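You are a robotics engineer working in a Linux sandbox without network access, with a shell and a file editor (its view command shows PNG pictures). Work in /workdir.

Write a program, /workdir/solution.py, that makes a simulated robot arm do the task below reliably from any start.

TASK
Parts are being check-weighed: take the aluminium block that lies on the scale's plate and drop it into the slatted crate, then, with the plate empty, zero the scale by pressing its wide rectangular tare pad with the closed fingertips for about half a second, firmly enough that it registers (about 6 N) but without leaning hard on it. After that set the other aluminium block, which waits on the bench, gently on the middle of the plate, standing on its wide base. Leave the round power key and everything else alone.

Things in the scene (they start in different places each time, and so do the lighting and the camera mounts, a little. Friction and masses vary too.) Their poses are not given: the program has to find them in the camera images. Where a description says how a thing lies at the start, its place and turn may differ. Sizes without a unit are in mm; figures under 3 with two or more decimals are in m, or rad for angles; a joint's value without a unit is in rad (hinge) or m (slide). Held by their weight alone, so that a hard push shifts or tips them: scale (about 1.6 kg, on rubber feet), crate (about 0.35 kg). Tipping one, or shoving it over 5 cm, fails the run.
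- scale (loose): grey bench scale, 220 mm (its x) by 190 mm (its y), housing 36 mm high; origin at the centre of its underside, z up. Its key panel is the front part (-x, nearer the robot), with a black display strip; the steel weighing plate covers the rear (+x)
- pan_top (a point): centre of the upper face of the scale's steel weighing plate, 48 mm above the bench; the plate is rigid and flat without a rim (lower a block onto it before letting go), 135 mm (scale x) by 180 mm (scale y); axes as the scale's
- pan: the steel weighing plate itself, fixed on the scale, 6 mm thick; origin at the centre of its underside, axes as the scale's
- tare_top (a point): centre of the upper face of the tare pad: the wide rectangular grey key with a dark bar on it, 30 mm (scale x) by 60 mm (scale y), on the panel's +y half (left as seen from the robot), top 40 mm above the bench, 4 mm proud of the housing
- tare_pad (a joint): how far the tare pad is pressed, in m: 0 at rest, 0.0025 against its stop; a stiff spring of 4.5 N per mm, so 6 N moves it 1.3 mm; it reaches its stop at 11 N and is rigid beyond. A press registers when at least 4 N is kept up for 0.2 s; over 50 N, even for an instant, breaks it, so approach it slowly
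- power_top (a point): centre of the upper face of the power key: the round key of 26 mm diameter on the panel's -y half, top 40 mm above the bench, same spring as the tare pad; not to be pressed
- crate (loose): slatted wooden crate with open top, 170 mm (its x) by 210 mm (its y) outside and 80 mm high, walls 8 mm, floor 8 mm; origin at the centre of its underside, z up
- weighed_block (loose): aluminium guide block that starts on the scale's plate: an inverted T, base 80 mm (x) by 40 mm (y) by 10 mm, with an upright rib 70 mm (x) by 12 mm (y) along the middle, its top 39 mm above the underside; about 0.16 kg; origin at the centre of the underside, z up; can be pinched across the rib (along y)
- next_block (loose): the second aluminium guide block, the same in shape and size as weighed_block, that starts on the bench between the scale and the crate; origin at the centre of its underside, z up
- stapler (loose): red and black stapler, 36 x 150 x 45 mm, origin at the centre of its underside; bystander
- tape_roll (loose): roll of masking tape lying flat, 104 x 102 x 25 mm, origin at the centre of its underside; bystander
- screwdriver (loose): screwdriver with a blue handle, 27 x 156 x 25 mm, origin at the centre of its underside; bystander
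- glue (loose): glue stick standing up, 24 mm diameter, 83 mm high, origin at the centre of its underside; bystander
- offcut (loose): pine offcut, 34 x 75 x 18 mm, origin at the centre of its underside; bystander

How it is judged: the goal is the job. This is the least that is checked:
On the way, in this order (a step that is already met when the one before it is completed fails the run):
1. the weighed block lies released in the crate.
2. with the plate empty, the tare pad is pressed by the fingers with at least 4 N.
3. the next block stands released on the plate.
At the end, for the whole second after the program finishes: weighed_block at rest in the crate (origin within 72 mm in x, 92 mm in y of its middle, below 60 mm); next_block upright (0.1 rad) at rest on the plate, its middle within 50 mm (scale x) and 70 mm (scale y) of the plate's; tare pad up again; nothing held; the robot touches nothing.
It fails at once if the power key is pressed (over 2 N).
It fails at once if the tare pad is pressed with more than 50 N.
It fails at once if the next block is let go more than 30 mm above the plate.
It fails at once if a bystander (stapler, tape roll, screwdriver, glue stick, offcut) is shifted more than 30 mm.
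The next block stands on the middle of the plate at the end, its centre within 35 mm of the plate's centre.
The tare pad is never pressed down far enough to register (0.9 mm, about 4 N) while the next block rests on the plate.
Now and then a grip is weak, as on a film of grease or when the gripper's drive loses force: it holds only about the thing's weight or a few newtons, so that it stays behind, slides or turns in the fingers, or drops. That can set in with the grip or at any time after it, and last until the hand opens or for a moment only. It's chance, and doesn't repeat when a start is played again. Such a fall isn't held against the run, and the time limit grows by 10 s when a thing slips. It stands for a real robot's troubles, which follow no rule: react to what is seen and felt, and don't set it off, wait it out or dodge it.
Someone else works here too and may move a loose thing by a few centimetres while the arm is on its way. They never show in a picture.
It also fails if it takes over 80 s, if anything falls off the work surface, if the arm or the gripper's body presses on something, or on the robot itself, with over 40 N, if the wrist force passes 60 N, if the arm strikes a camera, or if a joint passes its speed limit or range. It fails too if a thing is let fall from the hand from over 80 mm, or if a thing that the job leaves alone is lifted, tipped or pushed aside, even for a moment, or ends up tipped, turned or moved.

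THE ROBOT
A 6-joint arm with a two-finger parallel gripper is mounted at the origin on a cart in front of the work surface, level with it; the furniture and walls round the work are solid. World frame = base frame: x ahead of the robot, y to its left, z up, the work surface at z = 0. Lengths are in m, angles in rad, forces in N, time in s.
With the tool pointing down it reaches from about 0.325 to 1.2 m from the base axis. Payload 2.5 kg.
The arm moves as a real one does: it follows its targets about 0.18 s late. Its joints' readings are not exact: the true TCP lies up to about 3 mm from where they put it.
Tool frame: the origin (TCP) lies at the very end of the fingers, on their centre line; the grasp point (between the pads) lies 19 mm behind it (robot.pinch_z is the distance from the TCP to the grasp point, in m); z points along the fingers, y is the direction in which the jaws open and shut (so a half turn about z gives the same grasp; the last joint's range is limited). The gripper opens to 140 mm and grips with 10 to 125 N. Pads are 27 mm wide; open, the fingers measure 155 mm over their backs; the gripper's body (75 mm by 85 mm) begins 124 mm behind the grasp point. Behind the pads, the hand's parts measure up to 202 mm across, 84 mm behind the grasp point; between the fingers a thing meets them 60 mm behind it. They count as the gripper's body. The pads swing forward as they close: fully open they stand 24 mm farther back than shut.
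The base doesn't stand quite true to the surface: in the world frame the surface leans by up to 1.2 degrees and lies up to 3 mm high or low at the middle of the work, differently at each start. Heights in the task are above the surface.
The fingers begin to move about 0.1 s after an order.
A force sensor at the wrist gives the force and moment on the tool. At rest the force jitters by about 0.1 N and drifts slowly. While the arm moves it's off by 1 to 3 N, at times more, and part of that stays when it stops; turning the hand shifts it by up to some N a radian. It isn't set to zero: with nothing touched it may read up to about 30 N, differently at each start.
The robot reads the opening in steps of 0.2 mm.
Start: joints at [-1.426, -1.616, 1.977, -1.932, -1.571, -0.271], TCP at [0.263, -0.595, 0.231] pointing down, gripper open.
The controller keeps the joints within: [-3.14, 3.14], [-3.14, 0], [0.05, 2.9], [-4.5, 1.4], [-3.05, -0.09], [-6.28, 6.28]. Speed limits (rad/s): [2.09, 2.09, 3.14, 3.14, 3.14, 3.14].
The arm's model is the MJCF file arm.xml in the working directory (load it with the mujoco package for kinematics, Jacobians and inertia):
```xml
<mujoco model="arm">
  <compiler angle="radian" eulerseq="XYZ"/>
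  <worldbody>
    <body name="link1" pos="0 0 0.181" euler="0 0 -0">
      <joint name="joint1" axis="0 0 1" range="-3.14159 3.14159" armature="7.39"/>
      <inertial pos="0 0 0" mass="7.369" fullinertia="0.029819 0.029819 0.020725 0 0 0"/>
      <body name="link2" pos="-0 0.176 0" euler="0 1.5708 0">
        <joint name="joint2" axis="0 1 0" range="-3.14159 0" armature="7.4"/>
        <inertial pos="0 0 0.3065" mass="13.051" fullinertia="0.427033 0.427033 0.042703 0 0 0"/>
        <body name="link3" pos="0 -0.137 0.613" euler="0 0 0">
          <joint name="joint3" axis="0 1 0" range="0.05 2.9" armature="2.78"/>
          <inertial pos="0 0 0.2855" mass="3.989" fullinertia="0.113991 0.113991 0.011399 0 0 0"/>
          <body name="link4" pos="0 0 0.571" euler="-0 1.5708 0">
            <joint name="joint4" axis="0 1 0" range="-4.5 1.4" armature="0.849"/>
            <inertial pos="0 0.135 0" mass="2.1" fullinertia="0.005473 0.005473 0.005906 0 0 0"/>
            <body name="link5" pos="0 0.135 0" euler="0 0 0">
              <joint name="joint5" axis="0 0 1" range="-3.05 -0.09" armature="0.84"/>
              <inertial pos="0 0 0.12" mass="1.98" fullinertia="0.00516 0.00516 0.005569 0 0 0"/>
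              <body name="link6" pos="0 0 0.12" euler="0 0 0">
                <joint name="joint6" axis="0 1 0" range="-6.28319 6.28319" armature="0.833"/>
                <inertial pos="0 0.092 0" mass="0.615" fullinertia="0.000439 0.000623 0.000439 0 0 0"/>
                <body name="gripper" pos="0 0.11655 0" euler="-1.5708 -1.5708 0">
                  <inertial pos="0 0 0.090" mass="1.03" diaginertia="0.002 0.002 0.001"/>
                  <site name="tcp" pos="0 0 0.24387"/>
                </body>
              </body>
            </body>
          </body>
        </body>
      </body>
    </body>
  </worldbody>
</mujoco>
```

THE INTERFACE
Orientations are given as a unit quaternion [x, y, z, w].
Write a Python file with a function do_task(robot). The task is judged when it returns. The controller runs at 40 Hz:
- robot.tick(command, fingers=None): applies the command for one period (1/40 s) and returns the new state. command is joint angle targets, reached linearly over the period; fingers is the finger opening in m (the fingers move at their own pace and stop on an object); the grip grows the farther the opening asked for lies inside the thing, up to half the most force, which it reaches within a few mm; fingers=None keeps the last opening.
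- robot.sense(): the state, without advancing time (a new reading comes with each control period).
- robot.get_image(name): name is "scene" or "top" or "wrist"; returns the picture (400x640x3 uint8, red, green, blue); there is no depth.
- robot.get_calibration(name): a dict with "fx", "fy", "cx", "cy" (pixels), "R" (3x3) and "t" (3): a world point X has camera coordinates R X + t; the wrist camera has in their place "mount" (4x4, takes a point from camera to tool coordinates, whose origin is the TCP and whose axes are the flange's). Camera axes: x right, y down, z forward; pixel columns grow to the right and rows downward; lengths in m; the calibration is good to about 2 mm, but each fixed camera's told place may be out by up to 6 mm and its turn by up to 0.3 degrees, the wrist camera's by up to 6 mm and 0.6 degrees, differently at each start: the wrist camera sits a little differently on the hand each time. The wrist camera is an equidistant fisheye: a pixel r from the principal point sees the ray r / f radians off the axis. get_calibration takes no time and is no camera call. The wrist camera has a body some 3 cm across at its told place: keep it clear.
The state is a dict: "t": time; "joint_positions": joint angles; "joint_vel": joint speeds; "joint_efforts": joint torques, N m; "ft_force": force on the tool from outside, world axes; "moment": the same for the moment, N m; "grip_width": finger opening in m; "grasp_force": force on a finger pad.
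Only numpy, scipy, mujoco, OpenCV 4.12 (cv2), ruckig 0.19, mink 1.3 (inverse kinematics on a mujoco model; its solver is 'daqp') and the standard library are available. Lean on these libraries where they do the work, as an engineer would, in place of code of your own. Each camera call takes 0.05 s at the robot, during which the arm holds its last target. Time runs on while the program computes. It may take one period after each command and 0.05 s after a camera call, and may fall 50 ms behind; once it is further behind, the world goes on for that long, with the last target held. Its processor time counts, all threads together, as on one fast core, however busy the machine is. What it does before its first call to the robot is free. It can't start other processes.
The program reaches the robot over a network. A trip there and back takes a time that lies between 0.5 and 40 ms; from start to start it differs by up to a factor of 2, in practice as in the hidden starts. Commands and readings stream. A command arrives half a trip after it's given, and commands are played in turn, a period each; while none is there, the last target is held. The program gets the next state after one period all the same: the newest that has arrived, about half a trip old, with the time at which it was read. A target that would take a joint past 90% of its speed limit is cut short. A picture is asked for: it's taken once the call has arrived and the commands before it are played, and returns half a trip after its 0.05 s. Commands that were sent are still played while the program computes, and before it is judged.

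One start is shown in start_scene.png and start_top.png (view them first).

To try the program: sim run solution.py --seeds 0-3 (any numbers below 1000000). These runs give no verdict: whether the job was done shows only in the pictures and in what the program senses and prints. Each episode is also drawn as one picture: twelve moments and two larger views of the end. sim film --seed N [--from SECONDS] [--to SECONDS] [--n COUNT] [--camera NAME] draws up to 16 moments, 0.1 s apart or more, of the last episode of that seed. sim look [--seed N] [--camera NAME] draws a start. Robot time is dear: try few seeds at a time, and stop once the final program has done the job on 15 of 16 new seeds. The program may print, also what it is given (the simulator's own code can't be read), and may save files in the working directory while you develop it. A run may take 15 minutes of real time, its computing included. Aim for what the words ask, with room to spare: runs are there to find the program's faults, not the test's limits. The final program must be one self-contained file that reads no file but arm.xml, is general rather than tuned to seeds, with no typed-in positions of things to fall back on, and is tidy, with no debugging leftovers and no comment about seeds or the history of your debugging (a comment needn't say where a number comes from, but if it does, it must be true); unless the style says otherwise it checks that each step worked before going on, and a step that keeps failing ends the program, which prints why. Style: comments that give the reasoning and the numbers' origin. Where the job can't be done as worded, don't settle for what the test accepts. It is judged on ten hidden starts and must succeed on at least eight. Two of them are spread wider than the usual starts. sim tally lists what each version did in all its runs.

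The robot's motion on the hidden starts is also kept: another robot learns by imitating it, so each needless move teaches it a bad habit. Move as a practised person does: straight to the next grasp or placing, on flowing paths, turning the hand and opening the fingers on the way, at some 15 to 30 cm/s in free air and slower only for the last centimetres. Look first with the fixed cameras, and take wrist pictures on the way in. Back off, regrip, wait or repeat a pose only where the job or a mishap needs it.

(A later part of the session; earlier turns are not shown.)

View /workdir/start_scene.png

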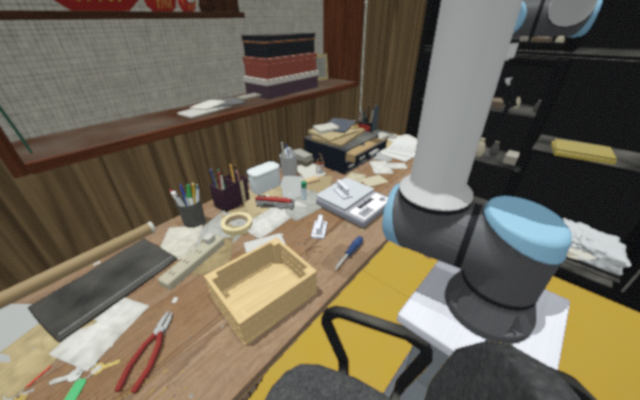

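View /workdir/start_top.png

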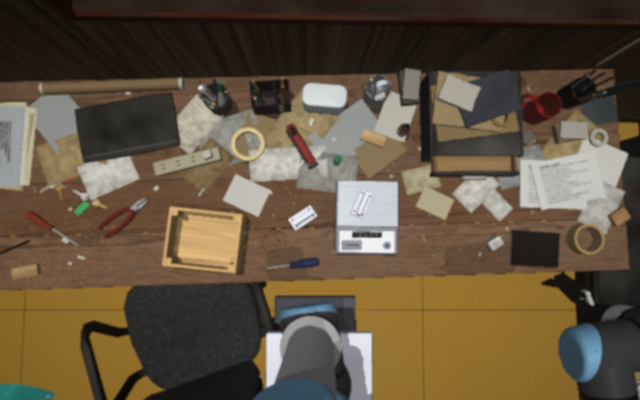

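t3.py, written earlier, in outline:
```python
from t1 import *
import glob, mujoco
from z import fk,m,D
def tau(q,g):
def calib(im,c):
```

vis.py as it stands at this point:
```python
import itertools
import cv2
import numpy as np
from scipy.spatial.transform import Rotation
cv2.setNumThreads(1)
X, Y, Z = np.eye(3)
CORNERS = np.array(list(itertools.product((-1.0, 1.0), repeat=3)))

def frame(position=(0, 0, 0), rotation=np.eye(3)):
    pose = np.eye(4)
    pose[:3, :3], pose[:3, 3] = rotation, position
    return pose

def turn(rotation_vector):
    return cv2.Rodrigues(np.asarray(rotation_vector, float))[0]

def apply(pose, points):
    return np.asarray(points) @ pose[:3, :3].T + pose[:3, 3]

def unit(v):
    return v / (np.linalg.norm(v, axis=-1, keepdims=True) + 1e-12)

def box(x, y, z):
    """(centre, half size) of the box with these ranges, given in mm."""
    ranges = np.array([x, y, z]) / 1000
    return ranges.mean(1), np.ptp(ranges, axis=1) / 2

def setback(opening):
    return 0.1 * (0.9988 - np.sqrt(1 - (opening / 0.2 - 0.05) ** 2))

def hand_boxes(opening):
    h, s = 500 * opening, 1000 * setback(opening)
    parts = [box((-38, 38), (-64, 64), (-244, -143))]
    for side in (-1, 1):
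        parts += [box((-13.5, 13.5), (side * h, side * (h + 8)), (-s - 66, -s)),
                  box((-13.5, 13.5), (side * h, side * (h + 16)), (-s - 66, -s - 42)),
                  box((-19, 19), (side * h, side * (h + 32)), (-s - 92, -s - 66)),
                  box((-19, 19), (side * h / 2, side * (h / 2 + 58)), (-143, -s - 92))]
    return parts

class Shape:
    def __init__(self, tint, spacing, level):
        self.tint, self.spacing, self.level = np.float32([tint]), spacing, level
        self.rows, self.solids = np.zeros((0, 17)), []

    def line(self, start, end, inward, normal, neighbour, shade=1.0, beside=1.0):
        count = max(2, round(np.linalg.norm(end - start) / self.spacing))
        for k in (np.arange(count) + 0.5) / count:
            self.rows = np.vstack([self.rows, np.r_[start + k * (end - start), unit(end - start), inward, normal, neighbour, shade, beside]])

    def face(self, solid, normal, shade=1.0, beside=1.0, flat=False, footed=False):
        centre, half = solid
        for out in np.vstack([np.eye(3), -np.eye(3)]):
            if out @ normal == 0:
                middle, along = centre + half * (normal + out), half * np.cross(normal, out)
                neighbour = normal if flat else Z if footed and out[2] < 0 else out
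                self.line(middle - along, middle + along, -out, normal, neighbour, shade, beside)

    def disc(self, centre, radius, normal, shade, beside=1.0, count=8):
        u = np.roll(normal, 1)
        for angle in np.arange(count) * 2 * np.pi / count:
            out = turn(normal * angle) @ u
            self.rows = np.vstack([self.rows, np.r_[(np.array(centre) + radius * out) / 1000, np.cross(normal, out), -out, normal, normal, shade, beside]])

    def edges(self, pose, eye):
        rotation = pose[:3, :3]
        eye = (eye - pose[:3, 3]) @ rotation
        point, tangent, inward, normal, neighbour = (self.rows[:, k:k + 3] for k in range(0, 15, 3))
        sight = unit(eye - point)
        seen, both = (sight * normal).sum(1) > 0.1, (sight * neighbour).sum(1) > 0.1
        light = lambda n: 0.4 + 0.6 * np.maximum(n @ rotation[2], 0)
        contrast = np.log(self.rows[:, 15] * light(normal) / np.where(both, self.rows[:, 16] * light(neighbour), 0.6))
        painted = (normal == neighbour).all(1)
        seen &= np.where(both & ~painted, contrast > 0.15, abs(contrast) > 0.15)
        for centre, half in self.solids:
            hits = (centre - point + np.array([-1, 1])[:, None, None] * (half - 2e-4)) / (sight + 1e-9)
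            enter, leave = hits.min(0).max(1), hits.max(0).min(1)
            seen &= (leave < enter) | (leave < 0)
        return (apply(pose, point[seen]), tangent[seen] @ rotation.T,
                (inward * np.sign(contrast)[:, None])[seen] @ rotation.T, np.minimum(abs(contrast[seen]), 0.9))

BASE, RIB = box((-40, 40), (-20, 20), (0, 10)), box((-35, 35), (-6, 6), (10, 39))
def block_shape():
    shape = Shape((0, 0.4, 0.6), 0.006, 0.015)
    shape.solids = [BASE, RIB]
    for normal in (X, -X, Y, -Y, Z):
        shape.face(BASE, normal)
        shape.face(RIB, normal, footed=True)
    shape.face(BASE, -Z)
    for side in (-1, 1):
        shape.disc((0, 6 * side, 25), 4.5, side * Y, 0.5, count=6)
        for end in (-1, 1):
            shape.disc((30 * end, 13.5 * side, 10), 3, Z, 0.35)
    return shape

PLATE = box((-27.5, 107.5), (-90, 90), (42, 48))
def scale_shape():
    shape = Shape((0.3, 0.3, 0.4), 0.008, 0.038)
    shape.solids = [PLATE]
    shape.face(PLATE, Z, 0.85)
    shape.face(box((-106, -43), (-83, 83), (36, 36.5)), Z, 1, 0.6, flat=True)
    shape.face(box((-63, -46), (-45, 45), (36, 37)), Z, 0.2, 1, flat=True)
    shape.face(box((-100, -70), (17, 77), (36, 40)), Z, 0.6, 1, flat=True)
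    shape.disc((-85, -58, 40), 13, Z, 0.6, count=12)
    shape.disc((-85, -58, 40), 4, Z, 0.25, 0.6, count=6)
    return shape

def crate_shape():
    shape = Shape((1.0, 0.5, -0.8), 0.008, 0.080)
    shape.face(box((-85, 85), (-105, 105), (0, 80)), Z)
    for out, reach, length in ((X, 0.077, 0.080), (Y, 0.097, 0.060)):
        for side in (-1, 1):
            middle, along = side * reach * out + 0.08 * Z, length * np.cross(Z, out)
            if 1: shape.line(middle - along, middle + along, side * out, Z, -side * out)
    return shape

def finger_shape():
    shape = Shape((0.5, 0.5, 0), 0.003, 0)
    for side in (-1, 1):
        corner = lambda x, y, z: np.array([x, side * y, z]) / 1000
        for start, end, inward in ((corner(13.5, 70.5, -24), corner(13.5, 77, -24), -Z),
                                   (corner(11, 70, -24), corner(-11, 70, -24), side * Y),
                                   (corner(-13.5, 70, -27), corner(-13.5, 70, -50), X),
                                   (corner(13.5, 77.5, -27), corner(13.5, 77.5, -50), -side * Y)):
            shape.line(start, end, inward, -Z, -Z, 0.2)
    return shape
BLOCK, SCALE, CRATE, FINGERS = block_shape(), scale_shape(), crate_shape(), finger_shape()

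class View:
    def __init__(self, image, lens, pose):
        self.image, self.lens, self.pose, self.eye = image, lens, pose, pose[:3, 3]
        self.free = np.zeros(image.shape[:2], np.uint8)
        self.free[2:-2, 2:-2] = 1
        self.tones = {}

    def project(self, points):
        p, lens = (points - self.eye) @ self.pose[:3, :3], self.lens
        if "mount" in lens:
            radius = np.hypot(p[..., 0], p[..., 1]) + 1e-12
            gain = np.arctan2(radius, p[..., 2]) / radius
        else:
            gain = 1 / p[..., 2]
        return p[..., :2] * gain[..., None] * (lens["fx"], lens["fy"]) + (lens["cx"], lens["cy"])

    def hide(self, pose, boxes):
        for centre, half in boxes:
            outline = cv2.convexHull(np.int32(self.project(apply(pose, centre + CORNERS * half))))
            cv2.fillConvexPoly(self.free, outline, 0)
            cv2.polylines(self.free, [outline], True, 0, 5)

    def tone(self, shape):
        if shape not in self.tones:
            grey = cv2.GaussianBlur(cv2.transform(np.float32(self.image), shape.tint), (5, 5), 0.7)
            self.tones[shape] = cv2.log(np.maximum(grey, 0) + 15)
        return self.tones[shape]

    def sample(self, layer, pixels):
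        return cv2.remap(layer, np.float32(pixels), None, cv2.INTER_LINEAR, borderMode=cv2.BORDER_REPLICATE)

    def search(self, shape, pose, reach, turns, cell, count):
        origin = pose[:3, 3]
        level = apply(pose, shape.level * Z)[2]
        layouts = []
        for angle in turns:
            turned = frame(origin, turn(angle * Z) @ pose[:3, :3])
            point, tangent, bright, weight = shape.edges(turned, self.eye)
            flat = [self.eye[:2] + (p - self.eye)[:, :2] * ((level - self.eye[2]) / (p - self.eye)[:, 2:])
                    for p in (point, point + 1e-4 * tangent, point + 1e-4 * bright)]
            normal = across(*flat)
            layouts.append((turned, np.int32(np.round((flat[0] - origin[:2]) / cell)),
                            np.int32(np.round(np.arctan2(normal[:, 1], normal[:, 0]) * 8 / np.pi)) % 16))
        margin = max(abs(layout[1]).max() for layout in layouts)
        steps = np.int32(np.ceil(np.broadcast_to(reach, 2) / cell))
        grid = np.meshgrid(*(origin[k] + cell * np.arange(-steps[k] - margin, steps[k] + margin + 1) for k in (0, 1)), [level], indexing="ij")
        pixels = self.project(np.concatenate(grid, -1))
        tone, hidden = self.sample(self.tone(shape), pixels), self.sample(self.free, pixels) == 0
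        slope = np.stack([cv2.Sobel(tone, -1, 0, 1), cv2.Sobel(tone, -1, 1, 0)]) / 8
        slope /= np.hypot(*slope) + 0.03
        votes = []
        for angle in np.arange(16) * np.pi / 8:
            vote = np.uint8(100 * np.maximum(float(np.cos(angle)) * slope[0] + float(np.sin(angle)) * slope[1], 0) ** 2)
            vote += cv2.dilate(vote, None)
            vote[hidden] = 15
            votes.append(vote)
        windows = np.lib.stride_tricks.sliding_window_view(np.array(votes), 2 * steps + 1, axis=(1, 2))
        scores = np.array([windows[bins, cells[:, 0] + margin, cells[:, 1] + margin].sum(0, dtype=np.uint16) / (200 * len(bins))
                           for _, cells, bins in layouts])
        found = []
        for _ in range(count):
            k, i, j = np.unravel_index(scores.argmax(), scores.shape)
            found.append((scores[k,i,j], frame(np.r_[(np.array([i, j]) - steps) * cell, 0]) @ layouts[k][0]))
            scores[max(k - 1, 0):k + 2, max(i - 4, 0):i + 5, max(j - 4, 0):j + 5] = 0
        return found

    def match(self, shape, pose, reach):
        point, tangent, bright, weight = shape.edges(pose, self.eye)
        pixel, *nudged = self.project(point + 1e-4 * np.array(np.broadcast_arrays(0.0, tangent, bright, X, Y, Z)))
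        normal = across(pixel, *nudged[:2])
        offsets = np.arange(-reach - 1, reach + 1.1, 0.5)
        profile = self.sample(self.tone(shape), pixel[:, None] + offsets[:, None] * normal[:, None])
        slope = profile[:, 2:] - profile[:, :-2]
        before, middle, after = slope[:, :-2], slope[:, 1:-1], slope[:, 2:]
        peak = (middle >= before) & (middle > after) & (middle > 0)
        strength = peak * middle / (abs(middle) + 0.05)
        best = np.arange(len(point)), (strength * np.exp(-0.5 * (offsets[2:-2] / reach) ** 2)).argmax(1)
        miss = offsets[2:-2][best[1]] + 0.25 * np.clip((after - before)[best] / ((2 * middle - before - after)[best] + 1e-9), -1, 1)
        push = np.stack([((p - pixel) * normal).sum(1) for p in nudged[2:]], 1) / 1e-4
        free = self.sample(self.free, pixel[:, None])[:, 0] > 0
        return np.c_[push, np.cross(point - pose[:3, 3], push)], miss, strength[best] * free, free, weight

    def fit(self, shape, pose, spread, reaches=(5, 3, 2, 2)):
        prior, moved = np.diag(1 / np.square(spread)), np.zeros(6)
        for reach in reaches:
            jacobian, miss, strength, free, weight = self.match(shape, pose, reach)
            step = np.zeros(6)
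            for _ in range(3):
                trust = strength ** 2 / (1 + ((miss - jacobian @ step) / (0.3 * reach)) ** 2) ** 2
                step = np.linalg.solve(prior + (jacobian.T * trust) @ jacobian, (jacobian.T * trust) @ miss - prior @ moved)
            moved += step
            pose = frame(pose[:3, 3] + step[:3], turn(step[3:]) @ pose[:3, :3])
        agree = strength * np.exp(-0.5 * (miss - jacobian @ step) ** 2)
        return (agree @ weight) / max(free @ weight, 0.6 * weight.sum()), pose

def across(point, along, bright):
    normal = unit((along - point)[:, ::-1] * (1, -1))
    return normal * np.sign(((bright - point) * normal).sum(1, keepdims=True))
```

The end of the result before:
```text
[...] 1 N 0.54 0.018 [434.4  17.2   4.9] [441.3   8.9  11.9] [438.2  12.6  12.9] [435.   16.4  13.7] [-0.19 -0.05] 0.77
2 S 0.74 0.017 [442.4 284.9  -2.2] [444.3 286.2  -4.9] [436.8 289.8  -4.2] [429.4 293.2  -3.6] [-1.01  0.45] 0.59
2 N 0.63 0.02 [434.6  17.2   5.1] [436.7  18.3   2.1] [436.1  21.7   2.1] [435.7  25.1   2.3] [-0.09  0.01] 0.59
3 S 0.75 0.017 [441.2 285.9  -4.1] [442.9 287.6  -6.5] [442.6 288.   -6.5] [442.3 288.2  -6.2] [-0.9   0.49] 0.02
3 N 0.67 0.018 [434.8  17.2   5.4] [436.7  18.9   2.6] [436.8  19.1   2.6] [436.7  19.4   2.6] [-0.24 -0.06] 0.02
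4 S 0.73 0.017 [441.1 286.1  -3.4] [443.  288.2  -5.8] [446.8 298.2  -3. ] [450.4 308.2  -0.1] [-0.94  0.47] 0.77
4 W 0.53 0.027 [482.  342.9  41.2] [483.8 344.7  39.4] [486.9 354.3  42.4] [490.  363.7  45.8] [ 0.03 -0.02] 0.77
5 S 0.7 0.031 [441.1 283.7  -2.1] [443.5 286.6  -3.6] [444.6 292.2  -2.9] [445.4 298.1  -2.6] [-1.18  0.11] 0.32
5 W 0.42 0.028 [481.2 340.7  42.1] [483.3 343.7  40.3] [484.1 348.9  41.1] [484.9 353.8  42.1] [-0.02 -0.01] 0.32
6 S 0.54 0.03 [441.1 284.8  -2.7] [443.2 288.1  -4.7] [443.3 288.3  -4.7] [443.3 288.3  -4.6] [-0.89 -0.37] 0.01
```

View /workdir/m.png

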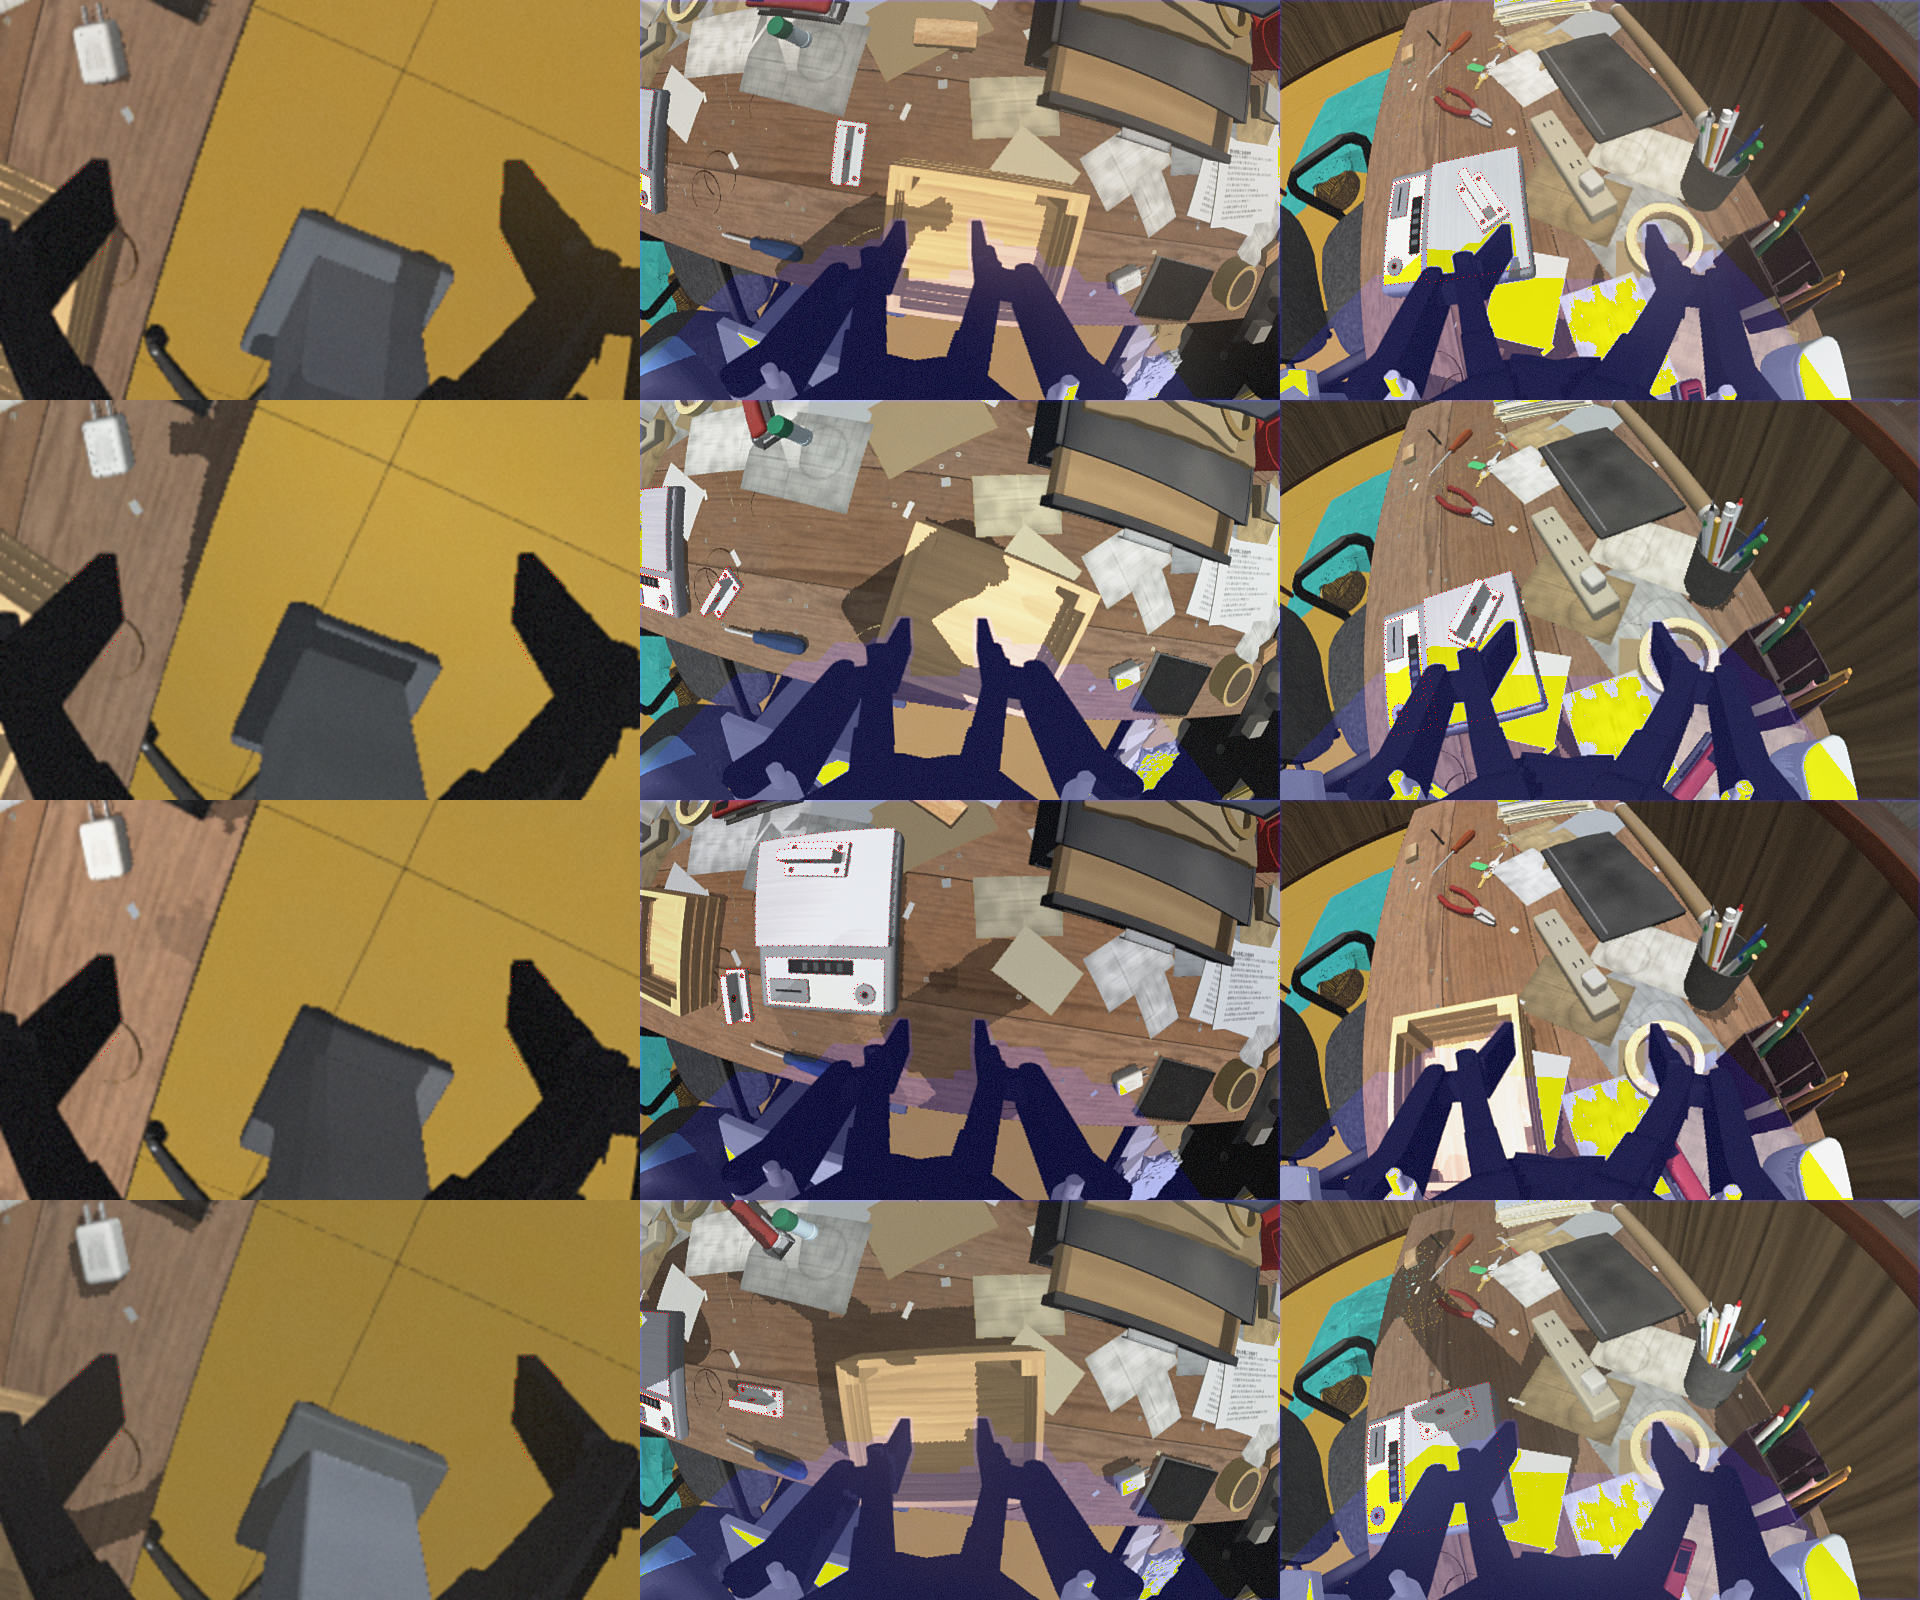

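```bash
cd /workdir; python3 - <<'E'
s=open('vis.py').read()
s=s.replace("self.tones[shape] = cv2.log(np.maximum(grey, 0) + 15)","self.tones[shape] = np.maximum(grey, 0) + 15")
s=s.replace("tone, hidden = self.sample(self.tone(shape), pixels),","tone, hidden = cv2.log(self.sample(self.tone(shape), pixels)),")
s=s.replace("strength = peak * middle / (abs(middle) + 0.05)","strength = peak * middle / (abs(middle) + 0.05 * profile[:, 2:-2])")
open('vis.py','w').write(s)
E
cat > ba.py <<'E'
from t3 import *
import vis
def pose_at(a,b): return fk(b['joint_positions']-.05*(b['joint_positions']-a['joint_positions'])/(b['t']-a['t']))
def ba(d,init,mount):
    c=d['wrist'][1]; obs=[]; poses={}
    for k,(im,a,b,n) in enumerate(d['pics']):
        T=pose_at(a,b); v=View(im,c,T@mount); v.hide(T,hand_boxes(b['grip_width']))
        for name,shape,p0,cell in init:
            f=find(v,shape,p0,.03,np.arange(-.1,.11,.1),cell,2,(.03,.03,.006,.01,.01,.3))[0]
            if f[0]>.55: obs.append((v,T,name,shape)); poses[name]=f[1]
    names=list(poses); n=6+6*len(names); tot=np.zeros(n)
    pr=np.r_[[.004]*3,[.006]*3,np.tile([1,1,1,.02,.02,1],len(names))]
    for reach in (4,4,3,2,2,2):
        H=np.diag(1/pr**2); g=-H@tot; log=[]
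        for v,T,name,shape in obs:
            v.pose=T@mount; v.eye=v.pose[:3,3]
            J,miss,st,free,w=v.match(shape,poses[name],reach)
            A=np.zeros((len(J),n)); i=6+6*names.index(name); A[:,i:i+6]=J
            A[:,:3]=-J[:,:3]@T[:3,:3]; A[:,3:6]=-(J[:,3:]+np.cross(poses[name][:3,3]-v.eye,J[:,:3]))@T[:3,:3]
            tr=st**2/(1+(miss/(.35*reach))**2)**2; H+=(A.T*tr)@A; g+=(A.T*tr)@miss
            log.append((name,poses[name],shape.edges(poses[name],v.eye),miss/np.linalg.norm(J[:,:3],axis=1),st))
        x=np.linalg.solve(H,g); tot+=x
        mount=frame(mount[:3,3]+x[:3],turn(x[3:6])@mount[:3,:3])
        for j,nm in enumerate(names): y=x[6+6*j:12+6*j]; poses[nm]=frame(poses[nm][:3,3]+y[:3],turn(y[3:])@poses[nm][:3,:3])
    return mount,poses,log,np.sqrt(np.diag(np.linalg.inv(H)))[:6]
if __name__=='__main__':
  logs=[];fing=[]
  for seed,d in zip((1,3,8,20),F):
    im,c=d['wrist']; sc,mf,corr,v=calib(im,c)
    mount,poses,log,sd=ba(d,(('S',SCALE,R[seed][0],.003),('W',BLOCK,R[seed][2],.0015),('N',BLOCK,R[seed][3],.0015)),mf); logs+=log
    print(seed,'tip shift BA',(c['mount']@np.linalg.inv(mount))[:3,3]*1e3,'fingers',corr[:3,3]*1e3,'sd',sd*1e3,{k:(np.linalg.inv(poses['S'])@p)[2,3].round(4) for k,p in poses.items()},np.degrees(poses['S'][:2,2]))
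  for nm,sh in (('S',SCALE),('WN',BLOCK)):
    acc={}
    for name,p,(pt,tg,br,w),miss,st in logs:
        if name in nm:
            for a,t,b,mm,s in zip(apply(np.linalg.inv(p),pt),tg@p[:3,:3],br@p[:3,:3],miss,st):
                if s>.5:
                    ax=np.abs(b).argmax()
                    if abs(b[ax])>.99: acc.setdefault(('xyz'[ax],round(a[ax]*1e3,1).item(),round(a[2]*1e3,1).item()),[]).append(mm*1e3*np.sign(b[ax]))
    for k in sorted(acc):
        if len(acc[k])>14: print(nm,k,len(acc[k]),round(np.median(acc[k]),2))
E
python3 ba.py
```

```text
1 tip shift BA [-3.53  -3.334 -1.784] fingers [-3.272 -5.185 -0.361] sd [1.539 1.685 0.849 2.853 2.986 1.654] {'N': np.float64(0.0035), 'S': np.float64(-0.0), 'W': np.float64(0.0477)} [ 0.575 -0.201]
3 tip shift BA [-1.068  0.025 -2.92 ] fingers [ 0.039 -0.988 -2.372] sd [1.373 1.344 0.816 2.619 2.656 1.536] {'S': np.float64(0.0), 'N': np.float64(0.0019), 'W': np.float64(0.0492)} [-1.304 -0.388]
8 tip shift BA [-2.415 -3.723 -0.549] fingers [-2.411 -2.69  -0.78 ] sd [2.039 1.792 3.846 4.091 4.589 5.032] {'S': np.float64(-0.0), 'W': np.float64(0.0512), 'N': np.float64(0.0008)} [ 0.828 -0.087]
20 tip shift BA [-0.13   0.088 -2.997] fingers [-0.872 -0.958 -1.886] sd [1.382 1.516 1.362 3.273 2.483 1.871] {'S': np.float64(0.0), 'N': np.float64(0.0051)} [-0.876  0.219]
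S ('x', -106.0, 36.5) 367 -0.28
S ('x', -100.0, 40.0) 124 0.51
S ('x', -98.0, 40.0) 17 0.25
S ('x', -89.0, 40.0) 18 -0.13
S ('x', -81.0, 40.0) 18 -1.12
S ('x', -72.0, 40.0) 18 0.4
S ('x', -70.0, 40.0) 118 1.11
S ('x', -63.0, 37.0) 197 -0.07
S ('x', -46.0, 37.0) 193 0.17
S ('x', -43.0, 36.5) 347 0.32
S ('x', -27.5, 48.0) 329 -0.12
S ('x', 107.5, 48.0) 287 -0.07
S ('y', -90.0, 48.0) 273 -0.11
S ('y', -83.0, 36.5) 134 0.65
S ('y', -45.0, 37.0) 36 0.51
S ('y', -45.0, 40.0) 16 -2.13
S ('y', 17.0, 40.0) 61 -2.8
S ('y', 45.0, 37.0) 30 0.21
S ('y', 77.0, 40.0) 51 -1.9
S ('y', 83.0, 36.5) 97 0.22
S ('y', 90.0, 48.0) 124 0.24
WN ('x', -40.0, 10.0) 150 -0.16
WN ('x', -35.0, 39.0) 46 0.03
WN ('x', -33.0, 10.0) 43 0.32
WN ('x', -27.0, 10.0) 40 -0.13
WN ('x', 27.0, 10.0) 34 0.23
WN ('x', 33.0, 10.0) 36 0.02
WN ('x', 35.0, 39.0) 36 0.03
WN ('x', 40.0, 10.0) 85 -0.04
WN ('y', -20.0, 10.0) 263 -0.1
WN ('y', -16.5, 10.0) 44 0.72
WN ('y', -10.5, 10.0) 41 0.11
WN ('y', -6.0, 39.0) 211 0.08
WN ('y', 6.0, 12.9) 15 -0.83
WN ('y', 6.0, 39.0) 201 -0.1
WN ('y', 10.5, 10.0) 29 -0.02
WN ('y', 16.5, 10.0) 33 -0.55
WN ('y', 20.0, 10.0) 229 -0.08
WN ('z', 0.0, 0.0) 218 -0.39
WN ('z', 20.5, 20.5) 19 -0.12
```

```bash
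cd /workdir; sed -i 's/box((-100, -70), (17, 77)/box((-99, -69), (15, 75)/; s/(-85, -58, 40)/(-85, -60, 40)/g; s/13.5 \* side, 10/13 * side, 10/' vis.py; cat > t4.py <<'E'
from ba import *
ims=[]
for seed,d in zip((1,3,8,20),F):
    im,c=d['wrist']; sc,mf,corr,v=calib(im,c)
    mount,poses,log,sd=ba(d,(('S',SCALE,R[seed][0],.003),('W',BLOCK,R[seed][2],.0015),('N',BLOCK,R[seed][3],.0015)),mf)
    for M in (mount,mf):
        v=View(im,c,M); J,miss,st,fr,w=v.match(FINGERS,np.eye(4),5); print(seed,miss.round(1))
    o=np.hstack([cv2.resize(im[215:295,x:x+80,::-1],None,fx=6,fy=6,interpolation=cv2.INTER_CUBIC) for x in (145,385)])
    draw(o,v,FINGERS,np.eye(4),(0,0,255),6,(145,215)); draw(o,v,FINGERS,np.eye(4),(0,0,255),6,(305,215)); ims.append(o)
cv2.imwrite('m.png',np.vstack([np.hstack(ims[:2]),np.hstack(ims[2:])]))
E
python3 t4.py; python3 ba.py | grep -E "^S.*40.0\)"
```

View /workdir/m.png

```text
1 [ 1.   1.1 -1.5 -1.4 -1.5 -1.2 -1.5 -1.2 -0.6 -3.1 -3.5 -3.2 -2.9 -3.2 -3.4 -3.  -3.3  1.   1.2  1.1  1.   0.9  1.3  1.   1.1  1.6  0.5  2.6  2.2  2.1  3.1  2.9  2.5  2.1  0.2  0.4  0.1  0.1  0.2
  0.4  0.5  0.2 -1.6 -1.6 -2.1 -2.  -1.8 -1.6 -1.9 -2.2]
1 [ 0.7  0.9  0.   0.2 -0.1  0.3 -0.1 -0.1  0.2 -1.8 -2.  -1.7 -1.4 -1.9 -1.9 -1.6 -1.8 -0.1  0.  -0.  -0.2 -0.  -0.  -0.1  0.1  0.5  0.4 -0.2 -0.4 -0.8  0.3  0.1 -0.1 -0.5 -1.5 -1.4 -1.2 -1.8 -1.8
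 -1.7 -1.4 -1.4 -0.1 -0.1  0.1 -0.5 -0.5 -0.2 -0.1  0.2]
3 [ 1.   1.1 -1.  -0.9 -0.9 -1.2 -0.9 -1.1 -0.9 -2.6 -2.7 -2.7 -2.5 -2.8 -2.7 -2.9 -2.8  0.6  0.7  1.   0.9  0.7  0.7  1.   0.6  2.8  1.2  1.1  2.3  1.9  1.6  1.2  1.9  1.5 -1.  -0.8 -0.6 -0.8 -0.8
 -0.6 -0.9 -0.9 -1.1 -1.  -1.  -0.8 -1.  -0.8 -0.9 -0.6]
3 [ 0.7  0.7 -0.   0.   0.1 -0.3 -0.1 -0.4 -0.1 -1.8 -1.9 -1.9 -1.9 -2.1 -2.2 -2.3 -2.1 -0.4  0.   0.2 -0.1 -0.1  0.1  0.  -0.3  0.  -0.1 -0.3 -0.3  0.5  0.4 -0.  -0.3  0.4 -0.5 -0.6 -0.6 -0.5 -0.4
 -0.3 -0.1 -0.5 -1.9 -1.9 -1.8 -1.7 -1.7 -1.7 -1.7 -1.5]
8 [ 0.3  0.3  0.8  0.6  0.9  0.7  0.8  0.6  0.8 -0.6 -0.3 -0.2 -0.6 -0.5 -0.6 -0.4 -0.3 -1.  -1.1 -1.2 -1.5 -1.3 -1.4 -1.3 -1.4 -0.1 -0.1 -1.1 -1.5 -1.8 -1.4 -1.5 -1.8 -1.7 -2.6 -2.3 -2.5 -2.8 -2.9
 -2.9 -2.8 -2.8  0.5  0.2  0.1  0.2  0.6  0.8  1.   0.4]
8 [ 0.8  1.  -0.   0.1  0.  -0.1 -0.  -0.2 -0.1 -1.8 -1.6 -1.8 -1.9 -1.7 -1.9 -1.7 -1.8  0.1  0.   0.  -0.2 -0.  -0.2 -0.  -0.2  0.6  0.6  0.3 -0.1 -0.5  0.  -0.3 -0.5 -0.6 -1.7 -1.7 -1.7 -1.9 -1.9
 -1.8 -1.7 -1.9 -0.4 -0.3 -0.3 -0.1  0.1  0.3 -0.3 -0.1]
20 [-0.1 -0.1 -0.8 -0.5 -0.7 -0.7 -0.7 -0.7 -0.7 -1.6 -1.5 -1.4 -1.2 -1.5 -1.4 -1.4 -1.4 -0.5 -0.3 -0.5 -0.5 -0.5 -0.5 -0.6 -0.4  0.3 -0.3  1.1  0.7  1.9  1.6  1.3  0.9  1.5 -0.1 -0.5 -0.3 -0.  -0.3
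 -0.   0.  -0.  -1.9 -1.7 -1.7 -1.7 -1.8 -1.6 -1.8 -1.6]
20 [ 0.8  0.8  0.1  0.2 -0.  -0.1 -0.2 -0.1 -0.3 -1.5 -1.2 -1.3 -1.4 -1.4 -1.7 -1.5 -1.6 -0.2  0.  -0.2 -0.   0.1 -0.2 -0.3  0.2  0.2  0.5 -0.5 -0.8  0.4  0.  -0.3 -0.6  0.  -1.4 -1.7 -1.5 -1.4 -1.9
 -1.7 -1.3 -1.9 -0.3 -0.3 -0.3 -0.1 -0.1 -0.1  0.1  0. ]
S ('x', -99.0, 40.0) 133 -0.09
S ('x', -98.0, 40.0) 18 0.23
S ('x', -89.0, 40.0) 18 -0.44
S ('x', -81.0, 40.0) 18 -1.05
S ('x', -72.0, 40.0) 18 0.94
S ('x', -69.0, 40.0) 128 0.52
S ('y', -73.0, 40.0) 17 -1.16
S ('y', -47.0, 40.0) 18 -0.51
S ('y', 15.0, 40.0) 77 -1.37
S ('y', 75.0, 40.0) 55 -0.38
```

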